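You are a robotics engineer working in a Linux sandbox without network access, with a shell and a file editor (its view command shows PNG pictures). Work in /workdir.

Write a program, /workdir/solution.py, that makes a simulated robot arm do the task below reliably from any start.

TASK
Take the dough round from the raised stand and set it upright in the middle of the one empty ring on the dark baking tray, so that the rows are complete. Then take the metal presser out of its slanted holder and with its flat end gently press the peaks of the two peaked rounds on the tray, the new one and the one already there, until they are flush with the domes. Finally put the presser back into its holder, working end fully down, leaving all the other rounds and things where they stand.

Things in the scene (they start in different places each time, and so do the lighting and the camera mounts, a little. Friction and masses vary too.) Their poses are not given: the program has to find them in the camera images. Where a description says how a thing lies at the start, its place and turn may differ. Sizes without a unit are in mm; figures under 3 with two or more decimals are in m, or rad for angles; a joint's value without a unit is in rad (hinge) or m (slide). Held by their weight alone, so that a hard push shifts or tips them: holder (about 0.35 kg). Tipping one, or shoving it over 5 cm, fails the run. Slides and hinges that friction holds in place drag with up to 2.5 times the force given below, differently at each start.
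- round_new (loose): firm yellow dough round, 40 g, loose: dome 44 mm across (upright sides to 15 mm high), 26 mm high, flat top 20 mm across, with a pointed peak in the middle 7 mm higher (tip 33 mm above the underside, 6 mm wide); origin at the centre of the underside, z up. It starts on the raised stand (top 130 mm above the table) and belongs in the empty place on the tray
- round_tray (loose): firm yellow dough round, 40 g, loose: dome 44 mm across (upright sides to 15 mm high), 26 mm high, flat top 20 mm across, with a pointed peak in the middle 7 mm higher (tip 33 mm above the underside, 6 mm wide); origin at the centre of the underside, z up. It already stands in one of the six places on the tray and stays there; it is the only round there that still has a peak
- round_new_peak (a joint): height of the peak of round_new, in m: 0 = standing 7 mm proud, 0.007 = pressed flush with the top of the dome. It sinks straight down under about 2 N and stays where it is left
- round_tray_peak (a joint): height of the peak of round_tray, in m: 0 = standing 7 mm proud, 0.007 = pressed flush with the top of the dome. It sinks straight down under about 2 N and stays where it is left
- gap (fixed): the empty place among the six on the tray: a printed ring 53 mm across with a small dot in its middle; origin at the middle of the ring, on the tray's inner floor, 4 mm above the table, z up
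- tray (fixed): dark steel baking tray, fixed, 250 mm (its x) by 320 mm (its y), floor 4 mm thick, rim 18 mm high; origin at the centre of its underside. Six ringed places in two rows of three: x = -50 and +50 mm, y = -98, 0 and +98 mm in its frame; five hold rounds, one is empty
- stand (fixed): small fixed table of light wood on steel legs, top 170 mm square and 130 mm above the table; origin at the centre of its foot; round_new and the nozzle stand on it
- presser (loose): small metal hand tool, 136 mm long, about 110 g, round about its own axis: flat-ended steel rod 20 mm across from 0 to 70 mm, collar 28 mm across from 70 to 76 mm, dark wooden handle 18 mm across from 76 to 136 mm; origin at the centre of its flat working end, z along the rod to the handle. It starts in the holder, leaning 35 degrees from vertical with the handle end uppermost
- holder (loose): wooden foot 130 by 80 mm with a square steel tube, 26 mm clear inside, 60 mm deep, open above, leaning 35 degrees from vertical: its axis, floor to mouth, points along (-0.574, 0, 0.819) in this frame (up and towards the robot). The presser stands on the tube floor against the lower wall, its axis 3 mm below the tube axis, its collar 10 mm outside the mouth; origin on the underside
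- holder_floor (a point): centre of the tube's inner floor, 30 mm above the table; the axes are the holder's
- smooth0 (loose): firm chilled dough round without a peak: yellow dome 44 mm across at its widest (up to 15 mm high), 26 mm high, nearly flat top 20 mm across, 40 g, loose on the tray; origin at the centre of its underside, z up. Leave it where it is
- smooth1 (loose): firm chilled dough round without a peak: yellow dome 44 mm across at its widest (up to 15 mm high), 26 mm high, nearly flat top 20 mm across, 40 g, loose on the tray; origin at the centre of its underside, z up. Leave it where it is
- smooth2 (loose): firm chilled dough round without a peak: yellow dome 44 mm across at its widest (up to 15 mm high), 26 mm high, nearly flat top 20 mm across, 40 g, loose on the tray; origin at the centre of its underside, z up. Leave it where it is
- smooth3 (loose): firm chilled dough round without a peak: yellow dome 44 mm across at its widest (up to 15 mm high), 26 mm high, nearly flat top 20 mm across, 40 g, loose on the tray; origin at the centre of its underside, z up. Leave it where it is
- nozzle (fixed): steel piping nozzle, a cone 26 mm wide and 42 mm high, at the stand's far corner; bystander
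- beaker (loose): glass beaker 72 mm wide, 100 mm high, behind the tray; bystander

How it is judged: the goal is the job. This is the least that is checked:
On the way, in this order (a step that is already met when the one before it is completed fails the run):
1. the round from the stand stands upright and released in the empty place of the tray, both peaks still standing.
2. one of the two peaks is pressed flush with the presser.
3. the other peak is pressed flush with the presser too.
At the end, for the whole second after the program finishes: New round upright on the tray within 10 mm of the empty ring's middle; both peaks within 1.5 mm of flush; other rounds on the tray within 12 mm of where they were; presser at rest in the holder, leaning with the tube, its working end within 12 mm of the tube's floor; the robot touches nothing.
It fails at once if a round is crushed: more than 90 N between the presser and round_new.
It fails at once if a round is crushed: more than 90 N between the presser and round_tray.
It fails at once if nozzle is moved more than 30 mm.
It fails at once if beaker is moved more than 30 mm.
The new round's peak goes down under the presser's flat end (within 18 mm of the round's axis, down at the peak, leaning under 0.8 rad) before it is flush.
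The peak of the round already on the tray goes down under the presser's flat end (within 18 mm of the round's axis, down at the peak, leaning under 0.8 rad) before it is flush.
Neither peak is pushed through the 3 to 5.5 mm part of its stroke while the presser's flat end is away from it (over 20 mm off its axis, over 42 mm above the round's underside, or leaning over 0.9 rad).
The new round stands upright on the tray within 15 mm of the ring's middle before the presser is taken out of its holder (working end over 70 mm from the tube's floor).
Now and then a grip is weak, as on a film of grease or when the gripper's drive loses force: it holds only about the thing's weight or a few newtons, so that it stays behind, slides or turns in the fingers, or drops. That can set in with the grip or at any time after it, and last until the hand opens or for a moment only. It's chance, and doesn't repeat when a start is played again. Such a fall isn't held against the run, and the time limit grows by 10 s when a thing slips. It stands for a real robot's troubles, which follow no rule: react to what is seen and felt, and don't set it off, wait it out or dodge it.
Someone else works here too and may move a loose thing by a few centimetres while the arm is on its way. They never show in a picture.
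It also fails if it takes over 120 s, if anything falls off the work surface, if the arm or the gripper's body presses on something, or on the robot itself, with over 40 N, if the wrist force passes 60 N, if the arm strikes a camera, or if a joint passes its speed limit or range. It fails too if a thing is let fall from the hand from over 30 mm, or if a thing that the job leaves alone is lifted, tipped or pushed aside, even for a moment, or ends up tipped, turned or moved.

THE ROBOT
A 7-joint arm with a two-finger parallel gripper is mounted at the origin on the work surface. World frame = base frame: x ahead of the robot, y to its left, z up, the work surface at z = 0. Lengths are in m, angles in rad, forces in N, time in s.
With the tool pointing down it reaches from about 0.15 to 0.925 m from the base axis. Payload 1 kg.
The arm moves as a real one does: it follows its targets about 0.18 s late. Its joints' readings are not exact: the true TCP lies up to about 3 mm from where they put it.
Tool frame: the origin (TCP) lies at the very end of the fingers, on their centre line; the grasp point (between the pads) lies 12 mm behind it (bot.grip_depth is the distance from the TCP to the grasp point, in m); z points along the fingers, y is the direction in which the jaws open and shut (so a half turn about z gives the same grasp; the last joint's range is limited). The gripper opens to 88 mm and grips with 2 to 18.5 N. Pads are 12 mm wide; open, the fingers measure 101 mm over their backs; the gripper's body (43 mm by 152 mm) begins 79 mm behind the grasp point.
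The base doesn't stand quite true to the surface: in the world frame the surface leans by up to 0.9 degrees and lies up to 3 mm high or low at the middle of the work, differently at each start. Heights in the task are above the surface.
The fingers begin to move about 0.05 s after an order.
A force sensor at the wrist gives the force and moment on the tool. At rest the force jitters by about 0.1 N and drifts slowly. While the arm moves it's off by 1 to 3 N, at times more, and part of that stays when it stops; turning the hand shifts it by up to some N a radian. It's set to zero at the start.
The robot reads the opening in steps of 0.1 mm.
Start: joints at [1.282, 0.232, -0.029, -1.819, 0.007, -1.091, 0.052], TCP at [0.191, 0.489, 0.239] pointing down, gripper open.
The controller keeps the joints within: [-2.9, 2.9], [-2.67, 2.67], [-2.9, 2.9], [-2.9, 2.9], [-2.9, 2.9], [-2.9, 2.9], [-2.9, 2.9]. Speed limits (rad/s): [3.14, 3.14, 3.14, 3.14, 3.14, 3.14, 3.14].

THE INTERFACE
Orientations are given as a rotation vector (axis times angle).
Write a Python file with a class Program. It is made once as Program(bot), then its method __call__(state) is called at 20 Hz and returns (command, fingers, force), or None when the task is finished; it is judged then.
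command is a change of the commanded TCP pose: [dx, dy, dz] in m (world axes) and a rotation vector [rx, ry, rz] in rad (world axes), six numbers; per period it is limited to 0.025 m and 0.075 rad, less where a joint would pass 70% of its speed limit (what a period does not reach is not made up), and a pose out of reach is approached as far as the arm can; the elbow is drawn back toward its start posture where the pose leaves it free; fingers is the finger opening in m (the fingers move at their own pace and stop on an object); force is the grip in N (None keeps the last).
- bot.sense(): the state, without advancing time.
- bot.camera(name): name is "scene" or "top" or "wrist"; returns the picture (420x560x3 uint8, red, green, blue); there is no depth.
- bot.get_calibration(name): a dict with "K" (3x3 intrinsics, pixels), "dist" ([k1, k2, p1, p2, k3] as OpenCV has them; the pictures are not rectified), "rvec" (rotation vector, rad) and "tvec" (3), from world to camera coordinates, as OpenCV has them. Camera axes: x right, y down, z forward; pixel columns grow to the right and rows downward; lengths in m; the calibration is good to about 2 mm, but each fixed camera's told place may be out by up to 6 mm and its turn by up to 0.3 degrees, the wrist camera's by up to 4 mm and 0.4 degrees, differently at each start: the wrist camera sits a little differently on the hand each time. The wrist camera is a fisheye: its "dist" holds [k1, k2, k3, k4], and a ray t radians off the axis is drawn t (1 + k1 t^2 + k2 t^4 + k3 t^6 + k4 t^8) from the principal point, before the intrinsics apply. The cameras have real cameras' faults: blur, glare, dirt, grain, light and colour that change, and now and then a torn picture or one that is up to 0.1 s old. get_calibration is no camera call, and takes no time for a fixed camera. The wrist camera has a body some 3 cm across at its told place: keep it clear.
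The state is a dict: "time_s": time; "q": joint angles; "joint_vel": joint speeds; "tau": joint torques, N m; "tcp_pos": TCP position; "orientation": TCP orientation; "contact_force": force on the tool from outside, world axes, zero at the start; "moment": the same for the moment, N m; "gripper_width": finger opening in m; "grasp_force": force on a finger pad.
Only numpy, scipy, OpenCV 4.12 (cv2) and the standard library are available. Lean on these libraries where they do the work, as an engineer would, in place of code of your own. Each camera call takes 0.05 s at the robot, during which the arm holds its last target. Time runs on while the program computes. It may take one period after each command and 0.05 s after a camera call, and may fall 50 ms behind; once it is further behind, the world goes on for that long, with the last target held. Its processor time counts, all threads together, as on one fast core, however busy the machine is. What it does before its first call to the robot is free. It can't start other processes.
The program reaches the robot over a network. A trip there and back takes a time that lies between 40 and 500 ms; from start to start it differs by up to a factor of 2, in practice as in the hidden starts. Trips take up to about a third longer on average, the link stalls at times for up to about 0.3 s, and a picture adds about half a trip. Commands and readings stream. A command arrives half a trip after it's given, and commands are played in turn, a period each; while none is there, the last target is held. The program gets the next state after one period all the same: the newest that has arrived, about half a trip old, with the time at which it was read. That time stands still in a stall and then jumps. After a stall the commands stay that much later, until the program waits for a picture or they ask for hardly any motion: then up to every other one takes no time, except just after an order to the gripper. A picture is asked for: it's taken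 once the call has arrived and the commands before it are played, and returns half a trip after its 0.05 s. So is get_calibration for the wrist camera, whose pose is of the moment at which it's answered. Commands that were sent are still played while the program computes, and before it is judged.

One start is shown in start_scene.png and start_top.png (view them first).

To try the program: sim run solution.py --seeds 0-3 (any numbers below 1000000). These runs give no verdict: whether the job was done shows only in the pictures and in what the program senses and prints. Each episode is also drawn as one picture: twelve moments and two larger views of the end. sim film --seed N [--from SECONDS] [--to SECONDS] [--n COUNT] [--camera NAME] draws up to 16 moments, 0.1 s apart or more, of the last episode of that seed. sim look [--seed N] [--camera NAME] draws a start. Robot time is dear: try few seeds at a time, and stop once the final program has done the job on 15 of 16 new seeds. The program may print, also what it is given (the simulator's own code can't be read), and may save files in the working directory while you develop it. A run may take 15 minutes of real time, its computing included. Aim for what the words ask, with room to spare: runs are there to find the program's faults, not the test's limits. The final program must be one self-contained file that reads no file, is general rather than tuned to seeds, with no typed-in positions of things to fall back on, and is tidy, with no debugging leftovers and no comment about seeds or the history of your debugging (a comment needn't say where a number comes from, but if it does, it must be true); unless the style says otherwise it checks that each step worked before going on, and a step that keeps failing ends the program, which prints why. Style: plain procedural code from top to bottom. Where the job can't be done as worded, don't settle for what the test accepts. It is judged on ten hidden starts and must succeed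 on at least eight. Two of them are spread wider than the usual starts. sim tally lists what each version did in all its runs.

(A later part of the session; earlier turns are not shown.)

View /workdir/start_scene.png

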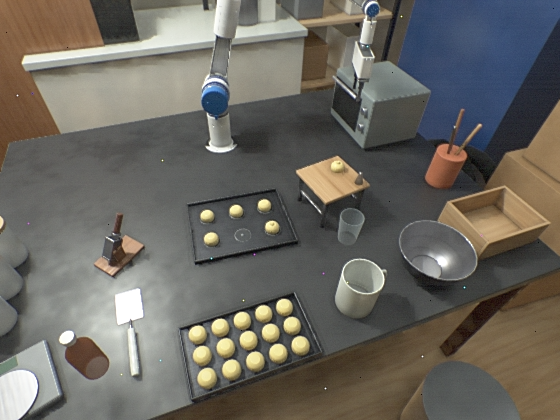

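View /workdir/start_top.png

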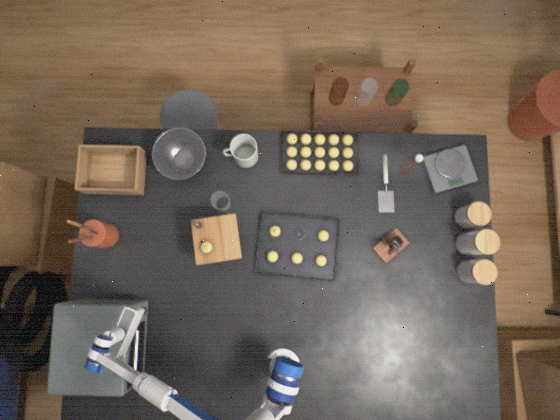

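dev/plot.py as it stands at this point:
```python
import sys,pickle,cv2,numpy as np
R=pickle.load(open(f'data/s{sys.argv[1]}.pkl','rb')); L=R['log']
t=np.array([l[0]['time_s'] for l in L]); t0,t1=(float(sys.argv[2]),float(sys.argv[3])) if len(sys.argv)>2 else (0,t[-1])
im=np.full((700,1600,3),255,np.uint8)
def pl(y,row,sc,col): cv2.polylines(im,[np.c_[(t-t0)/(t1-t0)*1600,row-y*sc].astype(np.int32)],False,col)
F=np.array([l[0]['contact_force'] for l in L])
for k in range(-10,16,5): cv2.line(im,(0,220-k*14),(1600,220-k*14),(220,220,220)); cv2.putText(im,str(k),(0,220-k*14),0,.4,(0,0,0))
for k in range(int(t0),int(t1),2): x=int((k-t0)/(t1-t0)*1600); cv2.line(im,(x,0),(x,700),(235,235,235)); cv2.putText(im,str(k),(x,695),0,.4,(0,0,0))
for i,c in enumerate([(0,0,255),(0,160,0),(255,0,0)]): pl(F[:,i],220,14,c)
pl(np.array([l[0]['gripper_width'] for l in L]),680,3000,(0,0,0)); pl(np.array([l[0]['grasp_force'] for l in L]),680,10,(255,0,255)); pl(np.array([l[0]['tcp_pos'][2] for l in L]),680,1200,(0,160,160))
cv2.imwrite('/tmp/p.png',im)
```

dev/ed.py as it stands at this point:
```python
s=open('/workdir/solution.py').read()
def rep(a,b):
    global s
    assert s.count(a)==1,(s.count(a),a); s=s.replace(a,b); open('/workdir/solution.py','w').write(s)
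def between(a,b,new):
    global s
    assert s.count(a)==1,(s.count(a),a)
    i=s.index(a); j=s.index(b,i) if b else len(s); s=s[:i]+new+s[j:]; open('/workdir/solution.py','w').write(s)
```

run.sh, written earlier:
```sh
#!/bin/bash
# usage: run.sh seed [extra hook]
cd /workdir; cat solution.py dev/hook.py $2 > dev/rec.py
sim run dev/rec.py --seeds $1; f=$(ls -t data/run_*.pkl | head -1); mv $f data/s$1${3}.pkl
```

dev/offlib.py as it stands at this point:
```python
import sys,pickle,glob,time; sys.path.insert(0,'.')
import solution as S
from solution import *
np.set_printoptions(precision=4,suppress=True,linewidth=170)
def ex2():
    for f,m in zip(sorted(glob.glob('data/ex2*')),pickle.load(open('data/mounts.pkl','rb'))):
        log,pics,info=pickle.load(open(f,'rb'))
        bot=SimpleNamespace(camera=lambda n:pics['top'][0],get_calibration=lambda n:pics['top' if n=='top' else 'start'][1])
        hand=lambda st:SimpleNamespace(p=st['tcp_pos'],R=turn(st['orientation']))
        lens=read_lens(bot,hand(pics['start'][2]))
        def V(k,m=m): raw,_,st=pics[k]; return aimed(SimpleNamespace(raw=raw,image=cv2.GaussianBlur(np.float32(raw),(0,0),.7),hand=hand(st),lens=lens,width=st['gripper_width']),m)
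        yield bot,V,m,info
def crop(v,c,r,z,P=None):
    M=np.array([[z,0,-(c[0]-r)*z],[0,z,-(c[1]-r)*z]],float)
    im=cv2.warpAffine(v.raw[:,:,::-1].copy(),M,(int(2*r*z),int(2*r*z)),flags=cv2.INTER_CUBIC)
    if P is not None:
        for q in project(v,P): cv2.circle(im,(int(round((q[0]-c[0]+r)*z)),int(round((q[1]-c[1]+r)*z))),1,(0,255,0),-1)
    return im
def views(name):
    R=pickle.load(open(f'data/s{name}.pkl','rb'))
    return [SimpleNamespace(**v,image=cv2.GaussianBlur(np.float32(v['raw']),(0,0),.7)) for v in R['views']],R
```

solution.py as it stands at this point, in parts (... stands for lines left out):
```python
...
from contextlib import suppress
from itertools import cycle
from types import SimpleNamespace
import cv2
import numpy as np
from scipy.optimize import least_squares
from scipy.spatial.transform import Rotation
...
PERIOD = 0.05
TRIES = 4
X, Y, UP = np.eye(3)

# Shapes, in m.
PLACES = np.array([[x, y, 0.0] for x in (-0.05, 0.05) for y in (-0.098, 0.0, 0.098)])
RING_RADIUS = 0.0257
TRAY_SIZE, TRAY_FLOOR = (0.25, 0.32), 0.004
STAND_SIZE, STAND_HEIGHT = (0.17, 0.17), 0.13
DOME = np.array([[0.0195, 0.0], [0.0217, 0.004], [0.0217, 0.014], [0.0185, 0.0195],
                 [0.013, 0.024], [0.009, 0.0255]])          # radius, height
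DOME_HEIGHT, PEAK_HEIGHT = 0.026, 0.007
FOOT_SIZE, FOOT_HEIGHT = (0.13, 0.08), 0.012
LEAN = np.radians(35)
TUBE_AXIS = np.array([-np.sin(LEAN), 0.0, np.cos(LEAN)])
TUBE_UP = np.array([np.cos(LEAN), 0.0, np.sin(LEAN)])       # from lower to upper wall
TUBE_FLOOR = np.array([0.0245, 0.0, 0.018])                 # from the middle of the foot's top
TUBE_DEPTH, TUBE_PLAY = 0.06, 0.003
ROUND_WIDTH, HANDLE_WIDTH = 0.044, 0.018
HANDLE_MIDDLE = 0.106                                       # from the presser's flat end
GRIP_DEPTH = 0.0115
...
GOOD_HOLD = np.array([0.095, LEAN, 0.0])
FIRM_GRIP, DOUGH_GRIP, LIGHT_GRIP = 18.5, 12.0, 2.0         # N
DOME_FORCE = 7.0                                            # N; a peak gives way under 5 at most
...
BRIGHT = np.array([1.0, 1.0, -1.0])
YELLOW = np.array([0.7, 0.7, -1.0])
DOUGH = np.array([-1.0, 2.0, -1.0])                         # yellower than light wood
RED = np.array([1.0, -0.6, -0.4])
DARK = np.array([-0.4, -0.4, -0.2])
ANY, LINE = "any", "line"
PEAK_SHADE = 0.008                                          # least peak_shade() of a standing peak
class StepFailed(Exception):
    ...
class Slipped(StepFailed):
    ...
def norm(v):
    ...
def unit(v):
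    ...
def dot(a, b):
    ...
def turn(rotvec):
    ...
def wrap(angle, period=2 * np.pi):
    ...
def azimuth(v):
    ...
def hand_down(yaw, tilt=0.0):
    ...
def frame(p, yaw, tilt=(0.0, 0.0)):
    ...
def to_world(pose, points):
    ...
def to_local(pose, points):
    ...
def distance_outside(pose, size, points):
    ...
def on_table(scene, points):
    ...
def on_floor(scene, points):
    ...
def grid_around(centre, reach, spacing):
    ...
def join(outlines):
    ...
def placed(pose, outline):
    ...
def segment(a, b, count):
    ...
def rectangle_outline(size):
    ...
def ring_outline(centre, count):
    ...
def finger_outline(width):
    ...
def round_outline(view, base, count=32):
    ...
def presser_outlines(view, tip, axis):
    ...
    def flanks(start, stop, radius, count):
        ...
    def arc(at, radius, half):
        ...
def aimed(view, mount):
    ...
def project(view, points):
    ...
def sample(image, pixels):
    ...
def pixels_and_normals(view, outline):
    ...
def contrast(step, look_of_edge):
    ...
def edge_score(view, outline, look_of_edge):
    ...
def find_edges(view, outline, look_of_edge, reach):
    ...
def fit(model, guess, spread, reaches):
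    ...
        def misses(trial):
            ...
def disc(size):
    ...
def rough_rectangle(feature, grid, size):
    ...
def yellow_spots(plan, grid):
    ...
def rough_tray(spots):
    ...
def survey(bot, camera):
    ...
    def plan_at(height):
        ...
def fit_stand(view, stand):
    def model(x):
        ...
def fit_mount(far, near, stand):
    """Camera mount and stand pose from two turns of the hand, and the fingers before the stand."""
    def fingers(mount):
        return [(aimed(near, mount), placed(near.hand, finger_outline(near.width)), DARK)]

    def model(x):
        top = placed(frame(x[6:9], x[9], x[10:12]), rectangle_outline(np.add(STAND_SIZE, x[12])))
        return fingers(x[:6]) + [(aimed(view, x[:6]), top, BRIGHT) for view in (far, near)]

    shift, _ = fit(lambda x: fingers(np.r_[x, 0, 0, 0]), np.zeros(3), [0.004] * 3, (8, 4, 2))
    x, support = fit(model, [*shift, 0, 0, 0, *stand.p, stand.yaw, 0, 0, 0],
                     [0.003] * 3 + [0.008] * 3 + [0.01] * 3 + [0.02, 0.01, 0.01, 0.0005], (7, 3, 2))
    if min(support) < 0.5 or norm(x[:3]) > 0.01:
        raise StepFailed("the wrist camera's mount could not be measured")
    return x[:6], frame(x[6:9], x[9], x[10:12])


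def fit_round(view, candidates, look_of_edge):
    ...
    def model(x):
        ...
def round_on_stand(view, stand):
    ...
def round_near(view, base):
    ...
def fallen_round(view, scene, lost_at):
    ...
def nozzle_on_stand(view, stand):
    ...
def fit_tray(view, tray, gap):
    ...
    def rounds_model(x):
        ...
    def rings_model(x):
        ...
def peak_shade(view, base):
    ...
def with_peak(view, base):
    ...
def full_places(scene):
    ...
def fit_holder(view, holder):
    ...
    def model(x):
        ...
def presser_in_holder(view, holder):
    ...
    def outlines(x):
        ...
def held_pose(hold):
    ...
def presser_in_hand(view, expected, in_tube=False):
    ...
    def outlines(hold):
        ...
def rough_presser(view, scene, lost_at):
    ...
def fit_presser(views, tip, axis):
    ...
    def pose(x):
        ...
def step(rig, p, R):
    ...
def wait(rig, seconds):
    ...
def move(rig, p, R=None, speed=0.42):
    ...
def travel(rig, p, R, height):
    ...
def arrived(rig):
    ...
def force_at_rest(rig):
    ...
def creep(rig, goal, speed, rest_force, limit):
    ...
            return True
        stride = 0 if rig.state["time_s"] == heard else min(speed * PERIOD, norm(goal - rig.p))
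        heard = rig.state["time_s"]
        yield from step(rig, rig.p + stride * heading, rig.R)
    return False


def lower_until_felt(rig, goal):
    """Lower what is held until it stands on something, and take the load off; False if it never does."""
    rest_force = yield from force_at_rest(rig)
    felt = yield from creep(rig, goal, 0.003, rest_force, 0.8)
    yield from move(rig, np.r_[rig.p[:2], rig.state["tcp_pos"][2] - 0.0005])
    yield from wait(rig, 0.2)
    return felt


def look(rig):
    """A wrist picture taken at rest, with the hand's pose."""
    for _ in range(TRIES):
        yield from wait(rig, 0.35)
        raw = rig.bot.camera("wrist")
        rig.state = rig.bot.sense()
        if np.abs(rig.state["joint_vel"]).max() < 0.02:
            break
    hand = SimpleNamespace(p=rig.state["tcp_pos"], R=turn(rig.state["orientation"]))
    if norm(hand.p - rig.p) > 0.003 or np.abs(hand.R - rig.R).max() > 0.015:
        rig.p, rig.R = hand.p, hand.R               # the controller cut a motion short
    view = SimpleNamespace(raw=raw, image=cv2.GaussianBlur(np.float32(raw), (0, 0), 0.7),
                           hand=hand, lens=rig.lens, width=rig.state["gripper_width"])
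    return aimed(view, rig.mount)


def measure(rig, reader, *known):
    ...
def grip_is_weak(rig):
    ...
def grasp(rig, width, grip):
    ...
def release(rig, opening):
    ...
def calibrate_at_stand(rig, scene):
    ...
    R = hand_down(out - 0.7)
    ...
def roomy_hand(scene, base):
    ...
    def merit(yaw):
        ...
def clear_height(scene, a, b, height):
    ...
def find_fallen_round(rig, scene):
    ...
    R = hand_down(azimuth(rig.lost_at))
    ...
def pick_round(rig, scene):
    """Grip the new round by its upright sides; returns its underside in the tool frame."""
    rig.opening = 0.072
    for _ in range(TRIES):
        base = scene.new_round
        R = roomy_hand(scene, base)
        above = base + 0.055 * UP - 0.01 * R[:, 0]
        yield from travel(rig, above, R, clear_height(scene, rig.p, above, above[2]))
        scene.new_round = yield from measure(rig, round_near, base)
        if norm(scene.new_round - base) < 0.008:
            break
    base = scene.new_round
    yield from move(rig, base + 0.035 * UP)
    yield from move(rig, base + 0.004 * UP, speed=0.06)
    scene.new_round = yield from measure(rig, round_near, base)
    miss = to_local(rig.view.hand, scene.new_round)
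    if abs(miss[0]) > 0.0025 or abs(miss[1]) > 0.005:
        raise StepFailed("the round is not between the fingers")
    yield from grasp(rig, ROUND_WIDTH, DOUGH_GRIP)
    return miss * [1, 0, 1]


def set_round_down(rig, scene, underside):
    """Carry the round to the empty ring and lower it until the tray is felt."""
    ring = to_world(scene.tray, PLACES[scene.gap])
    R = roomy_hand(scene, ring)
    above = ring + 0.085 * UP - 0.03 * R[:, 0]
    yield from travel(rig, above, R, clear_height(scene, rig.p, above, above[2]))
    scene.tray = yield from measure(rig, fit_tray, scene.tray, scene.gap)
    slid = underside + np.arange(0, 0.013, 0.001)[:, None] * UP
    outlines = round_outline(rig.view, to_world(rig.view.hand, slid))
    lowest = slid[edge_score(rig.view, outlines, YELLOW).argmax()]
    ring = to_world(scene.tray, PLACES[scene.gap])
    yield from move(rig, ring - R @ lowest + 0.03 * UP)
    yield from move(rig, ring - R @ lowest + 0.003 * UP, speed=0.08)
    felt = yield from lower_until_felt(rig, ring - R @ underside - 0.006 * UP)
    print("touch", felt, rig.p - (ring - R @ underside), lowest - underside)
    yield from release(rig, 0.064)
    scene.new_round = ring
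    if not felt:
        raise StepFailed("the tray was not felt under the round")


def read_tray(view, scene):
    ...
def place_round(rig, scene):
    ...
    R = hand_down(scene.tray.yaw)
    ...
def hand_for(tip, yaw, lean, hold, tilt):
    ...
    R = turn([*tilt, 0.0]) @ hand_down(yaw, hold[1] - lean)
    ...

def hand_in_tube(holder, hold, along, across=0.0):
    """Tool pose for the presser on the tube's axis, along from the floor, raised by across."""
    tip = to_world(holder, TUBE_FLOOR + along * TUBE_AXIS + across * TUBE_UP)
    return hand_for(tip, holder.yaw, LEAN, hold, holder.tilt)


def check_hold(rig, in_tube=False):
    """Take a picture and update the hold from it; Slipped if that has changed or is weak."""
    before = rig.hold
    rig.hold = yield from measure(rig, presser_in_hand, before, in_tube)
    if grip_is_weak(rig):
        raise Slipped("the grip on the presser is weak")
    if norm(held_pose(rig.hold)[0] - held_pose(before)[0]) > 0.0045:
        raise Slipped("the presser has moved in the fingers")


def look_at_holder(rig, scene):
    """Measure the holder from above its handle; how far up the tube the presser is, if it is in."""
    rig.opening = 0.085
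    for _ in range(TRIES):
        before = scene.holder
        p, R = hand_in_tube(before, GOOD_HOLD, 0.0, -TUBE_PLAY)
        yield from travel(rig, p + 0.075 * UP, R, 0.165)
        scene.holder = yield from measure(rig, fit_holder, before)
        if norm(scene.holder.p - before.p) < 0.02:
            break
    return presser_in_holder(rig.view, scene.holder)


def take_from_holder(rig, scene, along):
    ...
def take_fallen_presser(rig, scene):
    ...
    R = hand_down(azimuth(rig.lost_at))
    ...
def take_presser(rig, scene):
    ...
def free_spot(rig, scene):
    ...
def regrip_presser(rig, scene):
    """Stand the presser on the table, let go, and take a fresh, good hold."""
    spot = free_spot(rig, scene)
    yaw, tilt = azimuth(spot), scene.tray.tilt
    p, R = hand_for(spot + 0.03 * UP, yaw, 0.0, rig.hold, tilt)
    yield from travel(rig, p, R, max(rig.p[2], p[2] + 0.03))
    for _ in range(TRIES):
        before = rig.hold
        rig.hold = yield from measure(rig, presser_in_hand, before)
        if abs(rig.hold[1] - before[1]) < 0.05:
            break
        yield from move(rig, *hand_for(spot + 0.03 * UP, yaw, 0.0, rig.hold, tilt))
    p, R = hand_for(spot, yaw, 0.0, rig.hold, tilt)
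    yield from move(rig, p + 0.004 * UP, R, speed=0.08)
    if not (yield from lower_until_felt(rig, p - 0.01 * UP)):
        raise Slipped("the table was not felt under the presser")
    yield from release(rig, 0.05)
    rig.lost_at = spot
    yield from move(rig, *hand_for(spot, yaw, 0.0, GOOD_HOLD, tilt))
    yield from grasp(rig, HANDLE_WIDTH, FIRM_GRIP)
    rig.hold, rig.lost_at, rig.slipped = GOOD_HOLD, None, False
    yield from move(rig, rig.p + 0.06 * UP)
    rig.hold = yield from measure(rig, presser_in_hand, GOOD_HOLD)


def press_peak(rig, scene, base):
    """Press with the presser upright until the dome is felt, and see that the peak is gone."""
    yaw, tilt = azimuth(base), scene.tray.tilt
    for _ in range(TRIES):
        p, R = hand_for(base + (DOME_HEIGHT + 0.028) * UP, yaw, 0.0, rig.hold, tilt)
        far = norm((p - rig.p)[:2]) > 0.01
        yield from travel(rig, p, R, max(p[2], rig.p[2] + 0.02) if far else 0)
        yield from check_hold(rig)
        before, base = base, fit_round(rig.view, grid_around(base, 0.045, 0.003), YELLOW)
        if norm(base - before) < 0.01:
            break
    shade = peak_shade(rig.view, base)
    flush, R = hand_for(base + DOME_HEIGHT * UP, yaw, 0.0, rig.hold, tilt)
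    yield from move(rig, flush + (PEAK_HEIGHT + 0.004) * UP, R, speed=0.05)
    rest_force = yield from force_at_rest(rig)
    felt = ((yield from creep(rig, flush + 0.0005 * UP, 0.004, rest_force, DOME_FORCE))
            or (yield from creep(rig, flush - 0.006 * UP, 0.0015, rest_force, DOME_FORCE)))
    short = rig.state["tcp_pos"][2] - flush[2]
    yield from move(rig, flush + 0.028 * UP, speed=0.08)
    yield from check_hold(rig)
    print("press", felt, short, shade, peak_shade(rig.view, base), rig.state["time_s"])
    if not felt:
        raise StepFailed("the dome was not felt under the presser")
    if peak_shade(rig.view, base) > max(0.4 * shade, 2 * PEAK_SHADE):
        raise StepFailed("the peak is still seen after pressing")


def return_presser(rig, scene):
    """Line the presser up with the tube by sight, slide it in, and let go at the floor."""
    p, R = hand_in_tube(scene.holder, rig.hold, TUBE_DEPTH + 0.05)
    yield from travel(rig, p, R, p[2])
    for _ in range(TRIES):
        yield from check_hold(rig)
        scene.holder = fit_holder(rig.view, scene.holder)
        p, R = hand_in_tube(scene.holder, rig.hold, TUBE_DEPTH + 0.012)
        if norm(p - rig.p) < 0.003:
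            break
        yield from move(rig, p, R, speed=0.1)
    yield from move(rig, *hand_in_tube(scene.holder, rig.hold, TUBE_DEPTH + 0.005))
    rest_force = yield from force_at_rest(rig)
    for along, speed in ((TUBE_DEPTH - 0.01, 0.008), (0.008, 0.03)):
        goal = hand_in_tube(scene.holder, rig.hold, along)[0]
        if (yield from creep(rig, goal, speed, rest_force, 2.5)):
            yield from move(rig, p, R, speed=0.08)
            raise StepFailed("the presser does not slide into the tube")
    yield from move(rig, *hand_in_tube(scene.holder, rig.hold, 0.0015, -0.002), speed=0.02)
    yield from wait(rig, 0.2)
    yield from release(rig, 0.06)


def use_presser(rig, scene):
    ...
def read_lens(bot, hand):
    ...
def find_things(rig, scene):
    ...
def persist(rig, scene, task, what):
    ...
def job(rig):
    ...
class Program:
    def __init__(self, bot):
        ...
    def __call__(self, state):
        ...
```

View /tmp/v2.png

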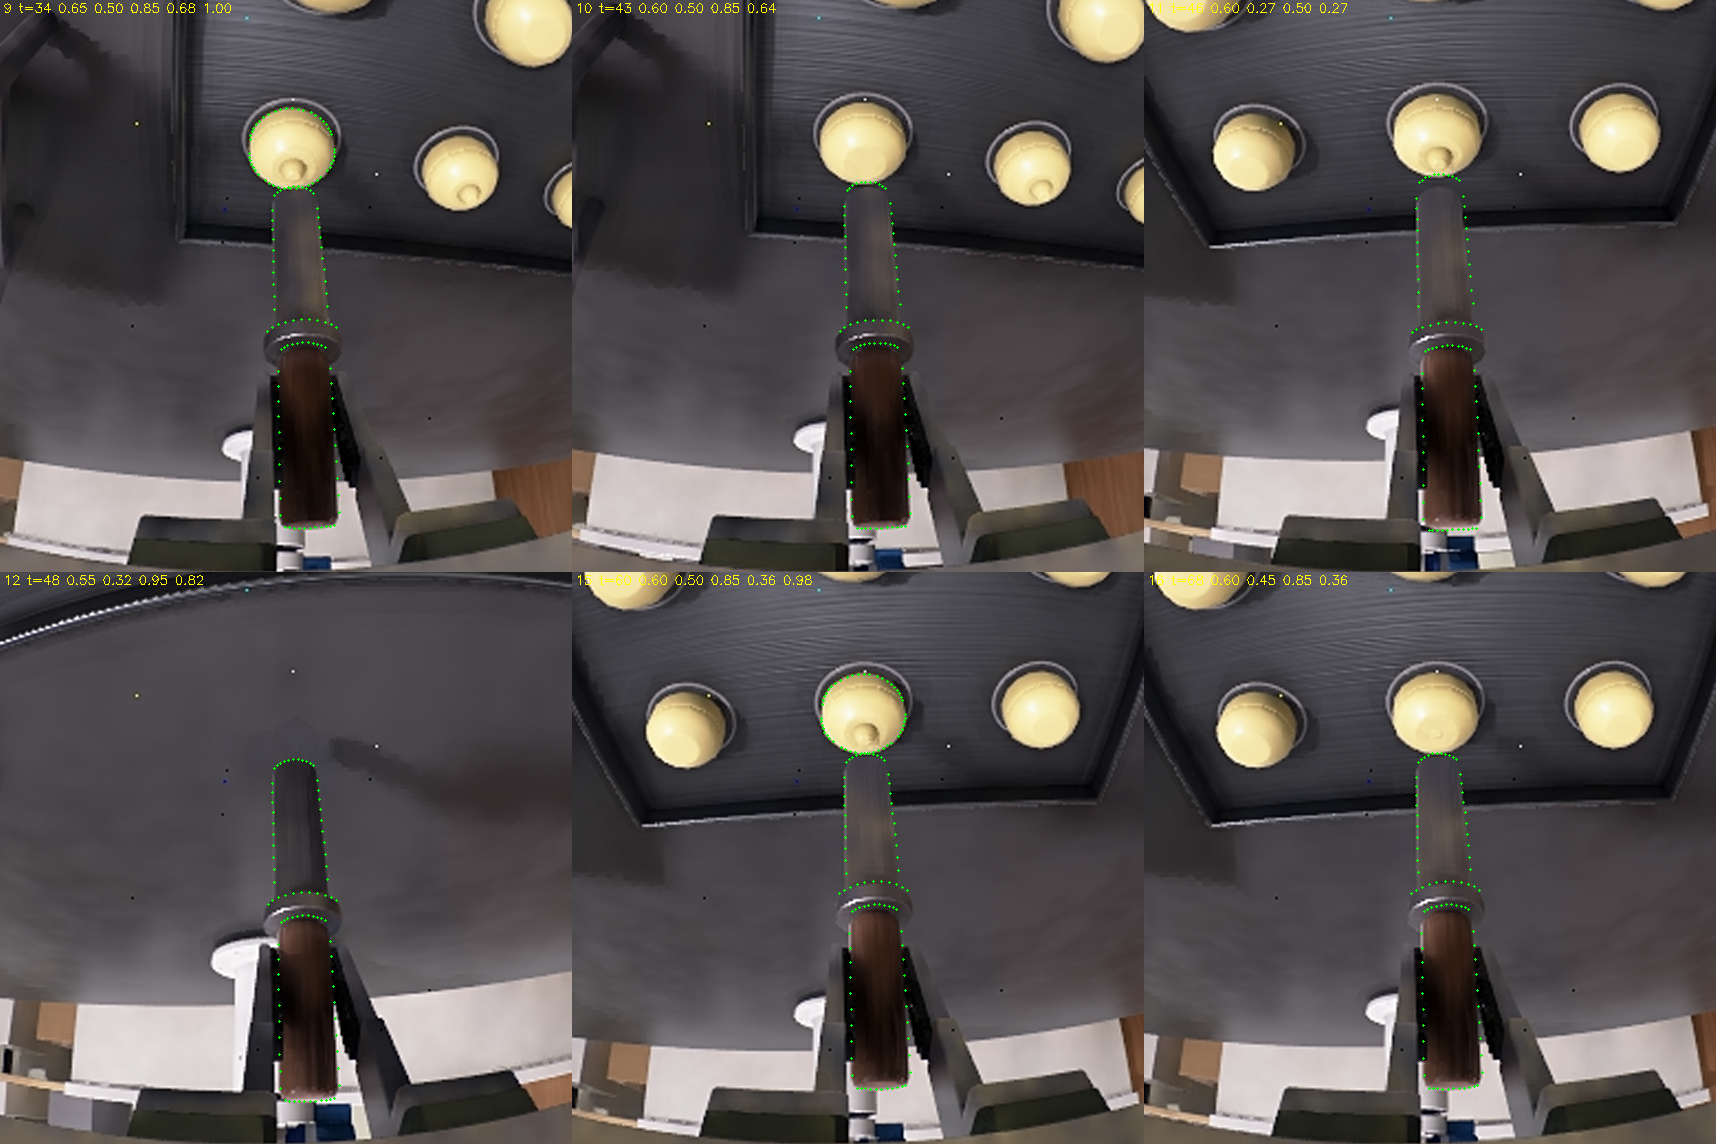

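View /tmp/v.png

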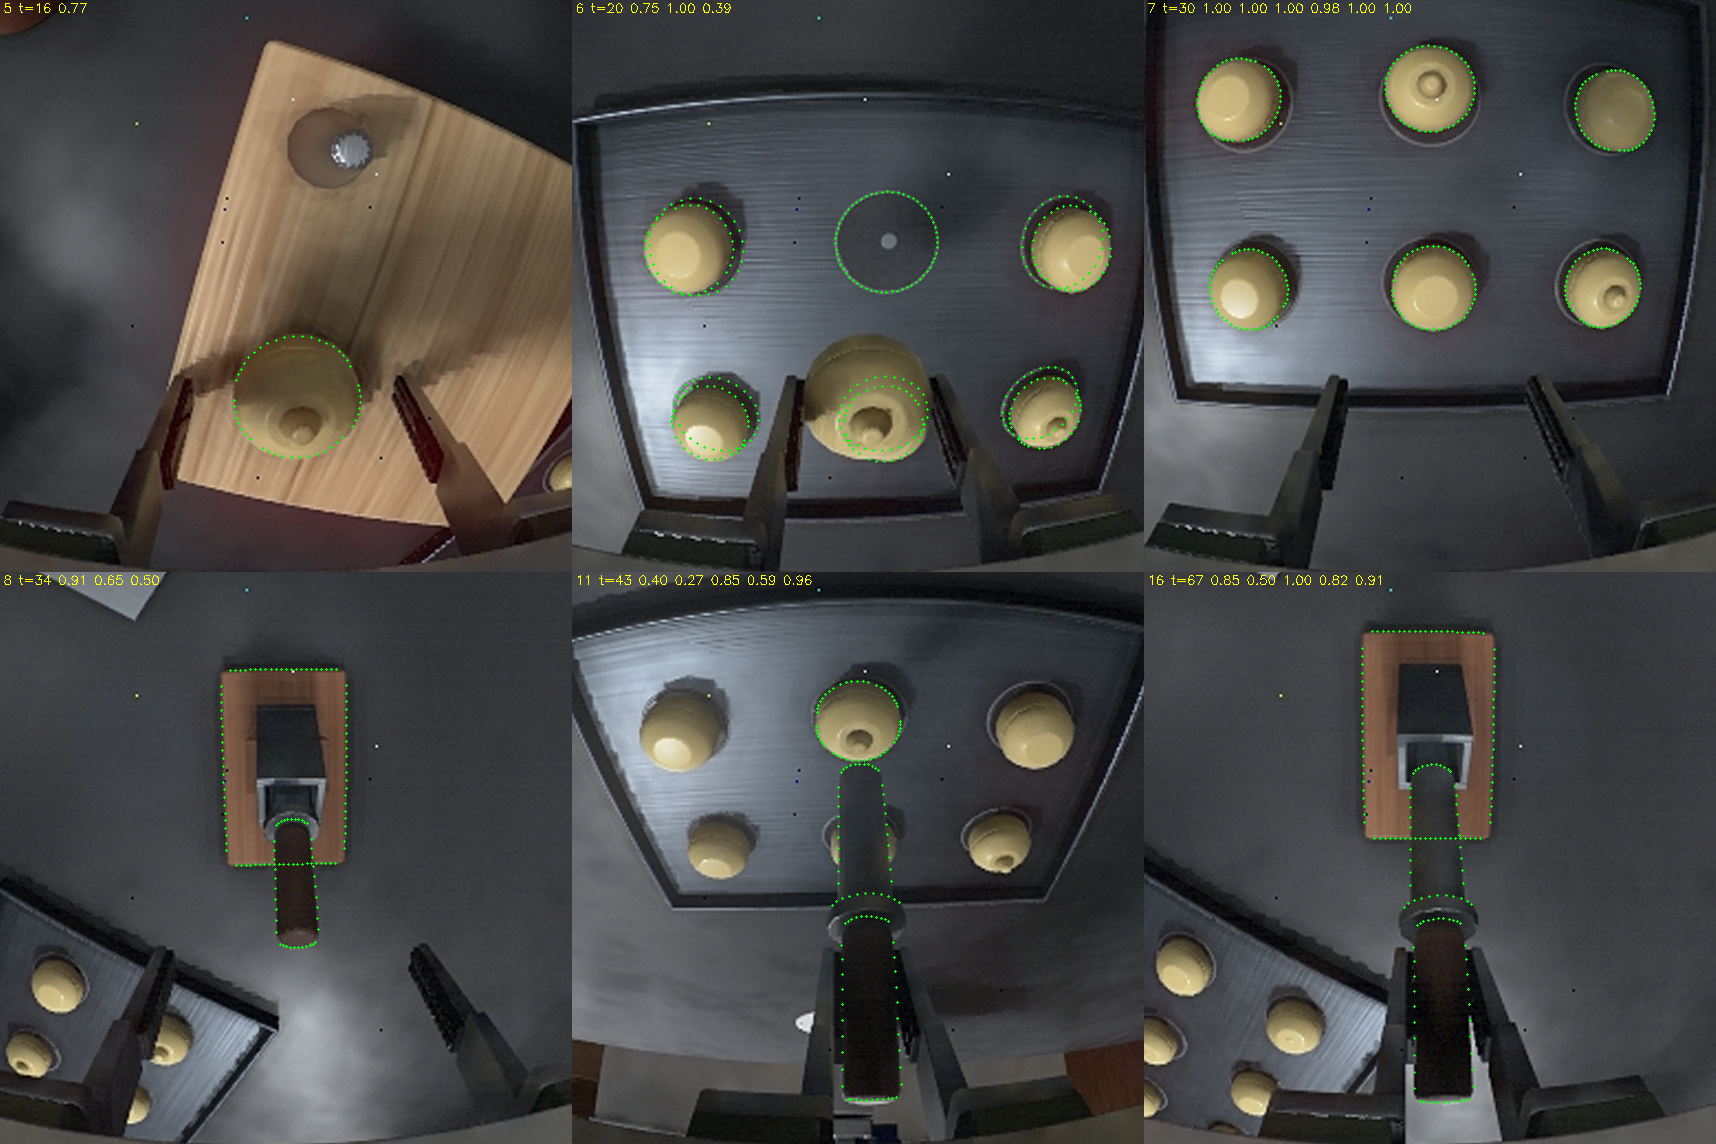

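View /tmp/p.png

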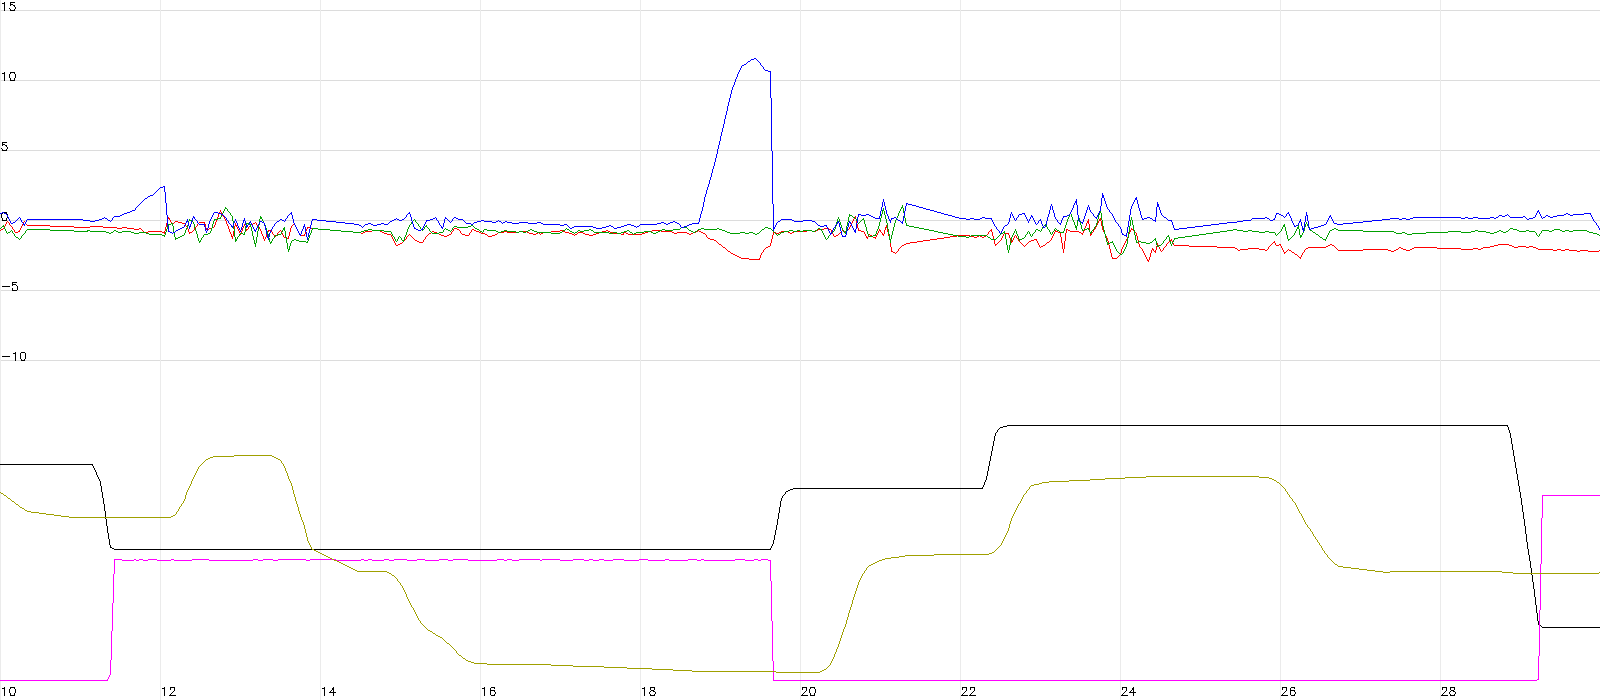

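```bash
cd /workdir; cat > /tmp/d.py <<'E'
import sys; sys.path.insert(0,'dev')
from offlib import *
S.print=lambda *a:None
ims=[]
for n in (0,1,2,3):
    V,R=views(n); F=R['fits']
    it,xt=[(f[0],f[4]) for f in F if 'rings_model' in f[1]][0]; tray=frame(xt[:3],xt[3],xt[4:])
    st=[f[4] for f in F if 'fit_mount.<locals>.model' in f[1]][0]
    g=[f for f in F if f[0]==it-1][-1][4]; stand=frame(st[6:9],st[9],st[10:12]); base=np.r_[g,0]; base[2]-=to_local(stand,base)[2]
    u=to_local(V[it-1].hand,base)
    h=to_local(V[it].hand,fit_round(V[it],grid_around(to_world(V[it].hand,u*[1,0,1]),.004,.002),YELLOW))
    rel=[l[0] for l in R['log'] if l[0]['time_s']>V[it].t and l[0]['grasp_force']>5 and l[0]['tcp_pos'][2]<.02 and l[0]['time_s']<V[it+1].t]
    gap=norm(to_world(tray,PLACES)-rel[-1]['tcp_pos']).argmin(); ring=to_world(tray,PLACES[gap])
    t2=fit_tray(V[it+1],tray,gap) if 0 else None
    x,s=fit(lambda x:[(V[it+1],placed(frame(x[:3],x[3],x[4:]),join([ring_outline(p,40) for p in PLACES])),LINE)],xt,[.003]*3+[.02,.005,.005],(3,2,1.5)); t2=frame(x[:3],x[3],x[4:]); ring2=to_world(t2,PLACES[gap])
    r=fit_round(V[it+1],grid_around(ring2,.01,.003),YELLOW); Rh=V[it].hand.R
    print(n,'mount',st[:6],'u',u*1e3,'inhand',h*1e3,'tcp-ring',(rel[-1]['tcp_pos']-ring)@Rh*1e3,'ring2-ring',(ring2-ring)@Rh*1e3,'round-ring2',(r-ring2)@Rh*1e3)
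    H=[f for f in F if 'fit_holder' in f[1]]
    for f in (H[0],H[-1]):
        hd=frame(f[4][:3],f[4][3],tray.tilt); v=V[f[0]]; print('   ',hd.p,presser_in_holder(v,hd)); ims.append(crop(v,project(v,to_world(hd,TUBE_FLOOR+.08*TUBE_AXIS)),45,4.5))
cv2.imwrite('/tmp/v.png',np.vstack([np.hstack(ims[0::2]),np.hstack(ims[1::2])]))
E
python3 /tmp/d.py; python3 dev/plot.py 3 70 82
```

View /tmp/v.png

```text
0 mount [ 0.0027 -0.0018  0.002  -0.0078  0.0021 -0.0008] u [0.0008 0.3054 4.4669] inhand [ 0.3633 -0.0037  4.4674] tcp-ring [ 1.1048  0.2743 -2.1401] ring2-ring [-0.1934  0.1308 -0.5714] round-ring2 [1.792  0.3646 0.0023]
    [ 0.4314 -0.3939  0.0121] -0.0011955167090160498
    [ 0.4315 -0.3939  0.0121] 0.0003941875783982653
1 mount [0.0021 0.0037 0.0004 0.0028 0.0041 0.0018] u [-1.2521  0.518   4.7981] inhand [-0.8913 -0.0912  4.799 ] tcp-ring [ 2.5776 -0.1639 -1.963 ] ring2-ring [-0.4608  0.2036 -0.516 ] round-ring2 [ 3.2905 -0.8341  0.0081]
    [ 0.4874 -0.3106  0.0126] 0.00040858262308075236
    [ 0.4875 -0.3106  0.0128] 0.0030822415497391864
2 mount [ 0.0039  0.0004 -0.0002  0.0037  0.0003 -0.0005] u [-0.5641  0.0727  4.5405] inhand [-0.5053 -0.3326  4.5407] tcp-ring [ 1.7329 -0.0329 -1.9747] ring2-ring [ 0.908  -0.1153 -1.2087] round-ring2 [ 2.4245 -0.7122  0.0046]
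    [ 0.3886 -0.4526  0.0065] 0.000975195772170398
    [ 0.3883 -0.4519  0.0041] 0.0010137396843324766
3 mount [ 0.0003  0.0003  0.0015 -0.0006  0.0027  0.0006] u [-0.3249  0.2744  4.5105] inhand [-0.1909 -0.1221  4.5107] tcp-ring [-0.473   0.0065 -0.27  ] ring2-ring [ 0.348  -0.2973 -1.6375] round-ring2 [ 0.5891 -0.3671  0.001 ]
    [ 0.5068 -0.3168  0.0054] 0.001687392374286399
    [ 0.507  -0.3172  0.0057] 0.004442542067696292
```

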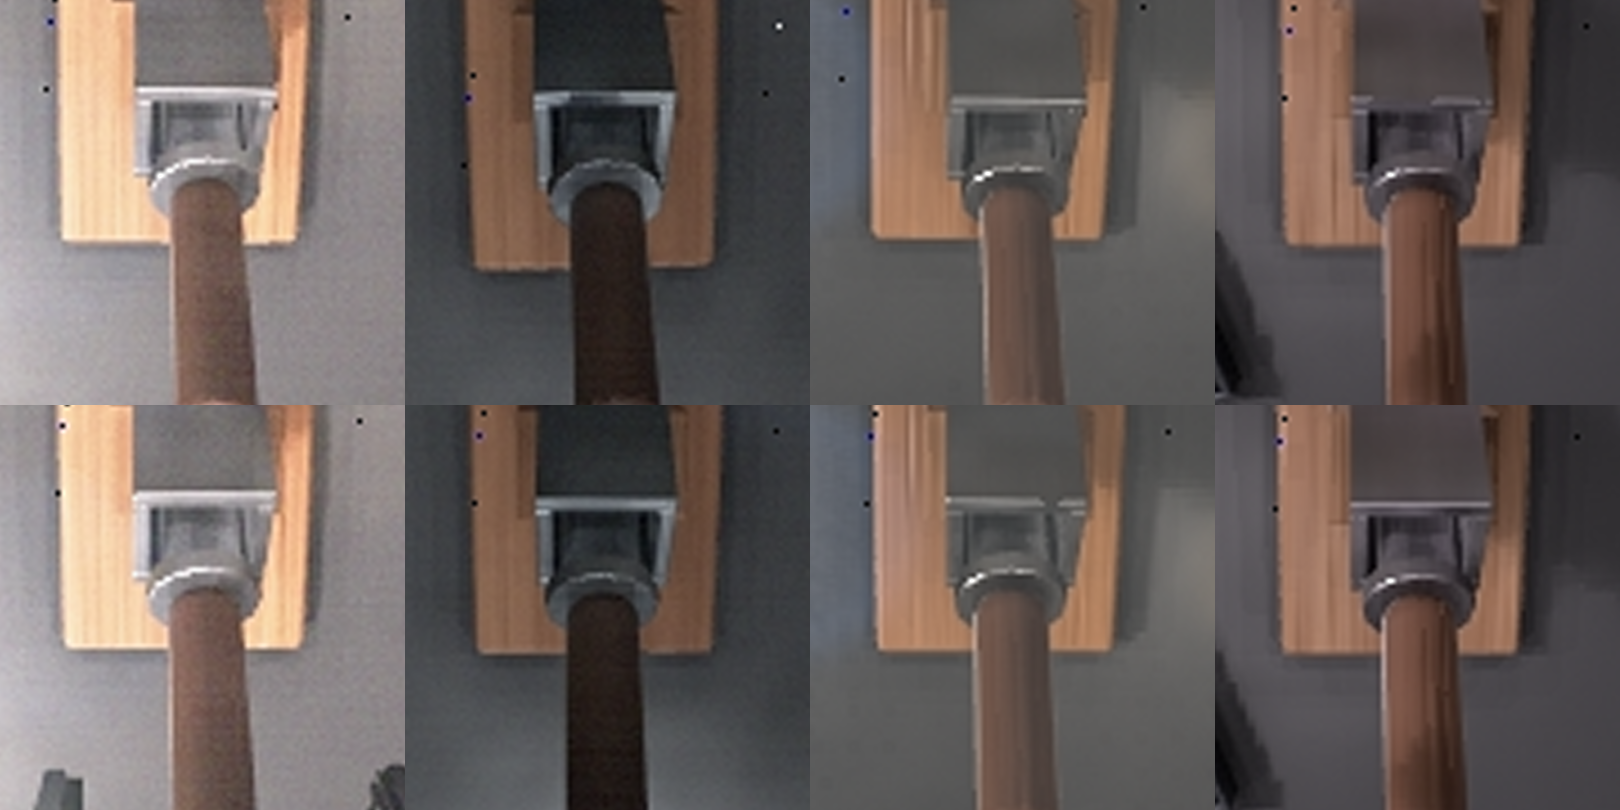

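```bash
cd /workdir; python3 - <<'E'
import sys; sys.path.insert(0,'dev')
from ed import *
rep("STAND_SIZE, STAND_HEIGHT = (0.17, 0.17), 0.13\n","STAND_SIZE, STAND_HEIGHT = (0.17, 0.17), 0.13\nSTAND_EDGE = 0.002                                          # its outline lies this far below its top\n")
rep("return x[:6], frame(x[6:9], x[9], x[10:12])","return x[:6], frame(x[6:9] + STAND_EDGE * UP, x[9], x[10:12])")
between("def lower_until_felt","def look(rig)",'''def touch_down(rig, goal):
    """Move what is held until it meets something, and take the load off; False if it never does."""
    heading = unit(goal - rig.p)
    rest_force = yield from force_at_rest(rig)
    if not (yield from creep(rig, goal, 0.0022, rest_force, 0.8)):
        return False
    yield from move(rig, rig.p + ((rig.state["tcp_pos"] - rig.p) @ heading - 0.0003) * heading)
    yield from wait(rig, 0.5)
    return True


''')
rep("felt = yield from lower_until_felt(rig, ring - R @ underside - 0.006 * UP)","felt = yield from touch_down(rig, ring - R @ underside - 0.008 * UP)")
rep("lower_until_felt(rig, p - 0.01 * UP)","touch_down(rig, p - 0.01 * UP)")
rep("yield from move(rig, base + 0.004 * UP, speed=0.06)","yield from move(rig, base + 0.003 * UP, speed=0.06)")
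rep('''    yield from move(rig, *hand_in_tube(scene.holder, rig.hold, 0.0015, -0.002), speed=0.02)
    yield from wait(rig, 0.2)
    yield from release(rig, 0.06)''','''    yield from move(rig, *hand_in_tube(scene.holder, rig.hold, 0.002, -0.001), speed=0.02)
    felt = yield from touch_down(rig, hand_in_tube(scene.holder, rig.hold, -0.006, -0.001)[0])
    print("floor", felt, (rig.p - hand_in_tube(scene.holder, rig.hold, 0, -0.001)[0]) @ scene.holder.R @ TUBE_AXIS)
    yield from release(rig, 0.06)''')
between("def check_hold","def look_at_holder",'''def check_hold(rig, in_tube=False):
    """The hold as a new picture shows it; Slipped if it has changed or the grip is weak."""
    seen = yield from measure(rig, presser_in_hand, rig.hold, in_tube)
    moved = norm(held_pose(seen)[0] - held_pose(rig.hold)[0]) > 0.005
    if moved or grip_is_weak(rig):
        rig.hold = seen
        raise Slipped("the presser has moved in the fingers" if moved else "the grip is weak")
    return seen


''')
rep('''        yield from check_hold(rig)
        scene.holder = fit_holder''','''        rig.hold = yield from check_hold(rig)
        scene.holder = fit_holder''')
rep("(DOME_HEIGHT + 0.028) * UP","(DOME_HEIGHT + 0.042) * UP")
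rep("flush + 0.028 * UP, speed=0.08","flush + 0.042 * UP, speed=0.1")
rep("(PEAK_HEIGHT + 0.004) * UP, R, speed=0.05","(PEAK_HEIGHT + 0.004) * UP, R, speed=0.07")
rep("max(p[2], rig.p[2] + 0.02) if far","max(p[2], rig.p[2] + 0.01) if far")
rep('''    view = SimpleNamespace(raw=raw, image=cv2.GaussianBlur(np.float32(raw), (0, 0), 0.7),
                           hand=hand, lens=rig.lens, width=rig.state["gripper_width"])''','''    image = cv2.GaussianBlur(np.float32(raw), (0, 0), 0.7) * (100 / max(float(np.median(raw)), 30))
    view = SimpleNamespace(raw=raw, image=image, hand=hand, lens=rig.lens,
                           width=rig.state["gripper_width"])''')
E
sed -i "s/image=cv2.GaussianBlur(np.float32(v\['raw'\]),(0,0),.7))/image=cv2.GaussianBlur(np.float32(v['raw']),(0,0),.7)*(100\/max(float(np.median(v['raw'])),30)))/" dev/offlib.py
cat > dev/inject.py <<'E'

# ---- development fault injection: FAULTS = [(kind, 'round'|'presser', nth hold, seconds after the grip)]
_P2 = Program
class Program(_P2):
    since = None; count = {}; active = None
    def __call__(self, state):
        a = self.active
        if a and a[0] == 'soft' and state['grasp_force'] > 1:
            state = dict(state, grasp_force=self.rig.grip)
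        c = super().__call__(state)
        if c is None: return None
        r = self.rig; self.n = getattr(self, 'n', 0) + 1
        if r.held and self.since is None:
            self.what = 'round' if r.held > 0.03 else 'presser'; self.since = self.n
            self.count[self.what] = self.count.get(self.what, 0) + 1
        if not r.held: self.since = None; self.active = None
        for f in list(FAULTS):
            if self.since and f[1] == self.what and f[2] == self.count[self.what] and (self.n - self.since) * 0.05 >= f[3]:
                FAULTS.remove(f); self.active = (f[0], self.n); print('INJECT', f, state['time_s'], r.p)
        a = self.active
        if a and a[0] == 'drop' and self.n - a[1] < 6: return c[0], r.held + 0.014, c[2]
        if a and a[0] == 'jolt' and self.n - a[1] < 1: return c[0], r.held + 0.0066, 2.0
        if a and a[0] == 'soft': return c[0], c[1], 2.0
        return c
E
inj(){ (echo "FAULTS=$2"; cat dev/inject.py) > /tmp/inj.py; dev/run.sh $1 /tmp/inj.py i; }
declare -f inj > dev/inj.sh
inj 4 "[('drop','round',1,1.3),('soft','presser',1,2.5)]"; inj 5 "[('drop','presser',1,3.9)]"
```

```text
seed 4: ran (128.61 s, 2.68 s of it while the program computed)
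  peaks (forces smoothed over 0.04 s; joint_speed as a share of its limit): {'wrist_N': 13.64, 'joint_speed': 0.36}
  printed:
    INJECT ('drop', 'round', 1, 1.3) 12.775 [0.4454 0.1225 0.1888]
    13.6 s, placing the round: it slipped out of the fingers
    touch True [ 0.      0.     -0.0014] [0. 0. 0.]
    shades 0.07333978 [0.     0.     0.     0.0837 0.    ]
    off 0.001569191940243956
    in holder 1.6427559985968627
    hold [ 0.0964  0.6109 -0.0002] [0.55 0.5 ] 2.0606299056632946 1.7606299056632948 [0.095  0.6109 0.    ]
    INJECT ('soft', 'presser', 1, 2.5) 39.5917 [ 0.4735 -0.3401  0.1736]
    hold [ 0.0885  0.364  -0.0001] [0.75 0.41 0.6  0.64] 2.379348991865679 3.852211336992004 [0.089 0.38  0.   ]
    42.5 s, using the presser: the presser has moved in the fingers
    hold [ 0.0976  0.2877 -0.0002] [0.65 0.45 1.   0.77] 4.11544847917181 4.360963934221266 [0.0965 0.28   0.    ]
    hold [ 0.0976  0.2866 -0.0001] [0.75 0.5  1.   0.68] 4.632055191567969 4.443229636810344 [0.0965 0.28   0.    ]
    hold [ 0.0912  0.6616 -0.0001] [0.6  0.45 0.6  0.95] 3.6507858779042044 4.043619397519084 [0.0905 0.66   0.    ]
    hold [0.0953 0.6608 0.0001] [0.45 0.18 0.9  0.82] 3.21466839338418 3.9418625766096813 [0.095 0.66  0.   ]
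    hold [ 0.0956  0.6576 -0.    ] [0.5  0.09 0.95 0.95] 3.307262390182717 3.929529087692489 [0.095 0.66  0.   ]
    press True 0.00912758887178805 0.110731274 0.0029785035 63.0667
    hold [ 0.0963  0.6531 -0.0002] [0.5  0.18 0.8  1.  ] 3.4019002786832706 3.704312302752615 [0.0965 0.66   0.    ]
    65.4 s, using the presser: the presser has moved in the fingers
    hold [ 0.0961  0.6551 -0.0001] [0.5  0.09 0.9  1.  ] 4.1213555421287085 3.8183121628843395 [0.0965 0.66   0.    ]
    hold [ 0.0917  0.6121 -0.    ] [0.15 0.55 0.5  0.5 ] 3.2268979157987308 3.829638049902461 [0.092 0.6   0.   ]
    hold [ 0.0922  0.6088 -0.0001] [0.2  0.41 0.45 0.55] 3.942574083977232 3.688746294796979 [0.092 0.6   0.   ]
    hold [ 0.0919  0.6105 -0.    ] [0.15 0.5  0.5  0.5 ] 3.934251729628628 3.6814773072277687 [0.0935 0.58   0.    ]
    press True 0.004686387023415006 0.098594606 0.0011921652 82.0083
    hold [ 0.0923  0.5978 -0.0001] [0.2  0.41 0.55 0.64] 3.971170839323747 3.7619065425036533 [0.0935 0.58   0.    ]
    hold [ 0.0922  0.5976 -0.0001] [0.2  0.41 0.5  0.59] 4.00815287764059 3.6691072955110218 [0.0935 0.58   0.    ]
    floor False -0.006000000000000053
    in holder 0.3599845273183069
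    end None
    99.6 s, using the presser: the presser is not fully down in its holder
    in holder 0.3977847751521869
    rough presser 4.551747316845187 [ 0.5472 -0.3507  0.0181] [-0.9946  0.087   0.0569]
    rough presser 3.528485356586303 [ 0.4818 -0.3455  0.0077] [0. 0. 1.]
    fit presser [ 0.0024  0.0005  0.0043 -0.0008  0.0259 -0.0553] [0.85 0.55 0.1  0.55]
    fit presser [-0.0013  0.0005 -0.0011 -0.0128 -0.0411 -0.0828] [0.7  0.64 0.4  0.14 0.3  0.45 0.4  0.5 ]
    fit presser [-0.0015  0.0007 -0.0008 -0.0137 -0.0469 -0.0833] [0.75 0.64 0.4  0.23 0.4  0.41 0.35 0.5 ]
    fit presser [-0.0011  0.0007 -0.0007 -0.0132 -0.0422 -0.0858] [0.7  0.64 0.4  0.18 0.45 0.41 0.45 0.5 ]
    114.7 s, using the presser: the fingers closed to 18 mm with 2.0 N
    rough presser 4.726042640132665 [ 0.5445 -0.3593  0.0181] [-0.9832  0.1734  0.0569]
    rough presser 3.7941308136037577 [ 0.5042 -0.369   0.0076] [0. 0. 1.]
    fit presser [ 0.0004 -0.0011  0.0023 -0.0171 -0.1106  0.0412] [0.6  0.95 0.35 0.45]
    fit presser [ 0.0008  0.0003  0.      0.0063  0.0445 -0.0058] [0.55 0.86 0.4  0.41 0.45 0.73 0.25 0.5 ]
    126.9 s, using the presser: the fingers closed to 18 mm with 2.0 N
    Stopped at 126.9 s: using the presser keeps failing: the fingers closed to 18 mm with 2.0 N
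seed 4 drawn, picture: /workdir/pics/film_10_4.png
1 run
seed 5: ran (82.03 s, 1.94 s of it while the program computed)
  peaks (forces smoothed over 0.04 s; joint_speed as a share of its limit): {'wrist_N': 38.01, 'joint_speed': 0.43}
  printed:
    touch True [ 0.      0.     -0.0005] [0. 0. 0.]
    shades 0.16614059 [0.0004 0.     0.0798 0.0005 0.0002]
    off 0.001078597024250245
    in holder 1.7528911932128428
    hold [ 0.0937  0.6109 -0.0002] [0.7 0.5] 1.7985111760612036 2.0262267144684047 [0.0935 0.6109 0.    ]
    INJECT ('drop', 'presser', 1, 3.9) 34.625 [ 0.5011 -0.0774  0.1564]
    hold [ 0.1363  0.6154 -0.0001] [0.75 0.59 0.85 0.41] 2.2408602155912463 4.675817799650088 [0.1355 0.62   0.    ]
    35.6 s, using the presser: the presser has moved in the fingers
    36.4 s, using the presser: it slipped out of the fingers
    rough presser 4.65732270580269 [ 0.5249 -0.0034  0.0133] [0.9832 0.1734 0.0569]
    rough presser 3.770133732213623 [ 0.7811 -0.085  -0.0024] [0. 0. 1.]
    fit presser [-0.0024 -0.0033  0.007   0.0151 -0.088   0.0062] [0.7  0.77 0.4  0.55]
    fit presser [-0.0014 -0.0009  0.0026  0.0007 -0.0071  0.0038] [0.65 0.86 0.35 0.59 0.65 0.64 0.2  0.5 ]
    50.2 s, using the presser: the fingers closed to 29 mm with 18.1 N
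    rough presser 5.321817872686688 [ 0.5214 -0.0055  0.0132] [0.9946 0.087  0.0569]
    rough presser 3.8063703878634927 [ 0.8508 -0.1443 -0.0034] [0. 0. 1.]
    fit presser [ 0.0004 -0.0014 -0.0007 -0.0034  0.0066  0.0489] [0.95 0.91 0.25 0.32]
    fit presser [-0.0003 -0.0007 -0.0028 -0.0035  0.0258 -0.0003] [0.8  0.86 0.4  0.41 0.95 0.45 0.35 0.55]
    68.6 s, using the presser: the fingers closed to 18 mm with 2.0 N
    rough presser 5.165202028697106 [ 0.5272 -0.0424  0.0132] [0.9048 0.4219 0.0569]
    rough presser 4.27745435493875 [0.6152 0.0383 0.0036] [0. 0. 1.]
    fit presser [-0.0023  0.0014 -0.0045 -0.0107  0.0279 -0.0377] [0.85 0.86 0.35 0.32]
    fit presser [ 0.     -0.0007 -0.0013 -0.0035  0.0084 -0.0006] [0.95 0.86 0.3  0.32 0.45 0.23 0.35 0.23]
    fit presser [-0.0001 -0.0006 -0.0018 -0.0045  0.0106  0.0002] [0.95 0.86 0.3  0.27 0.5  0.27 0.3  0.23]
    fit presser [-0.0001 -0.0006 -0.0016 -0.0036  0.0087 -0.    ] [0.95 0.91 0.3  0.32 0.55 0.23 0.3  0.23]
    80.4 s, using the presser: the fallen presser is not seen clearly
    Stopped at 79.8 s: using the presser keeps failing: the fallen presser is not seen clearly
seed 5 drawn, picture: /workdir/pics/film_11_5.png
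1 run
```

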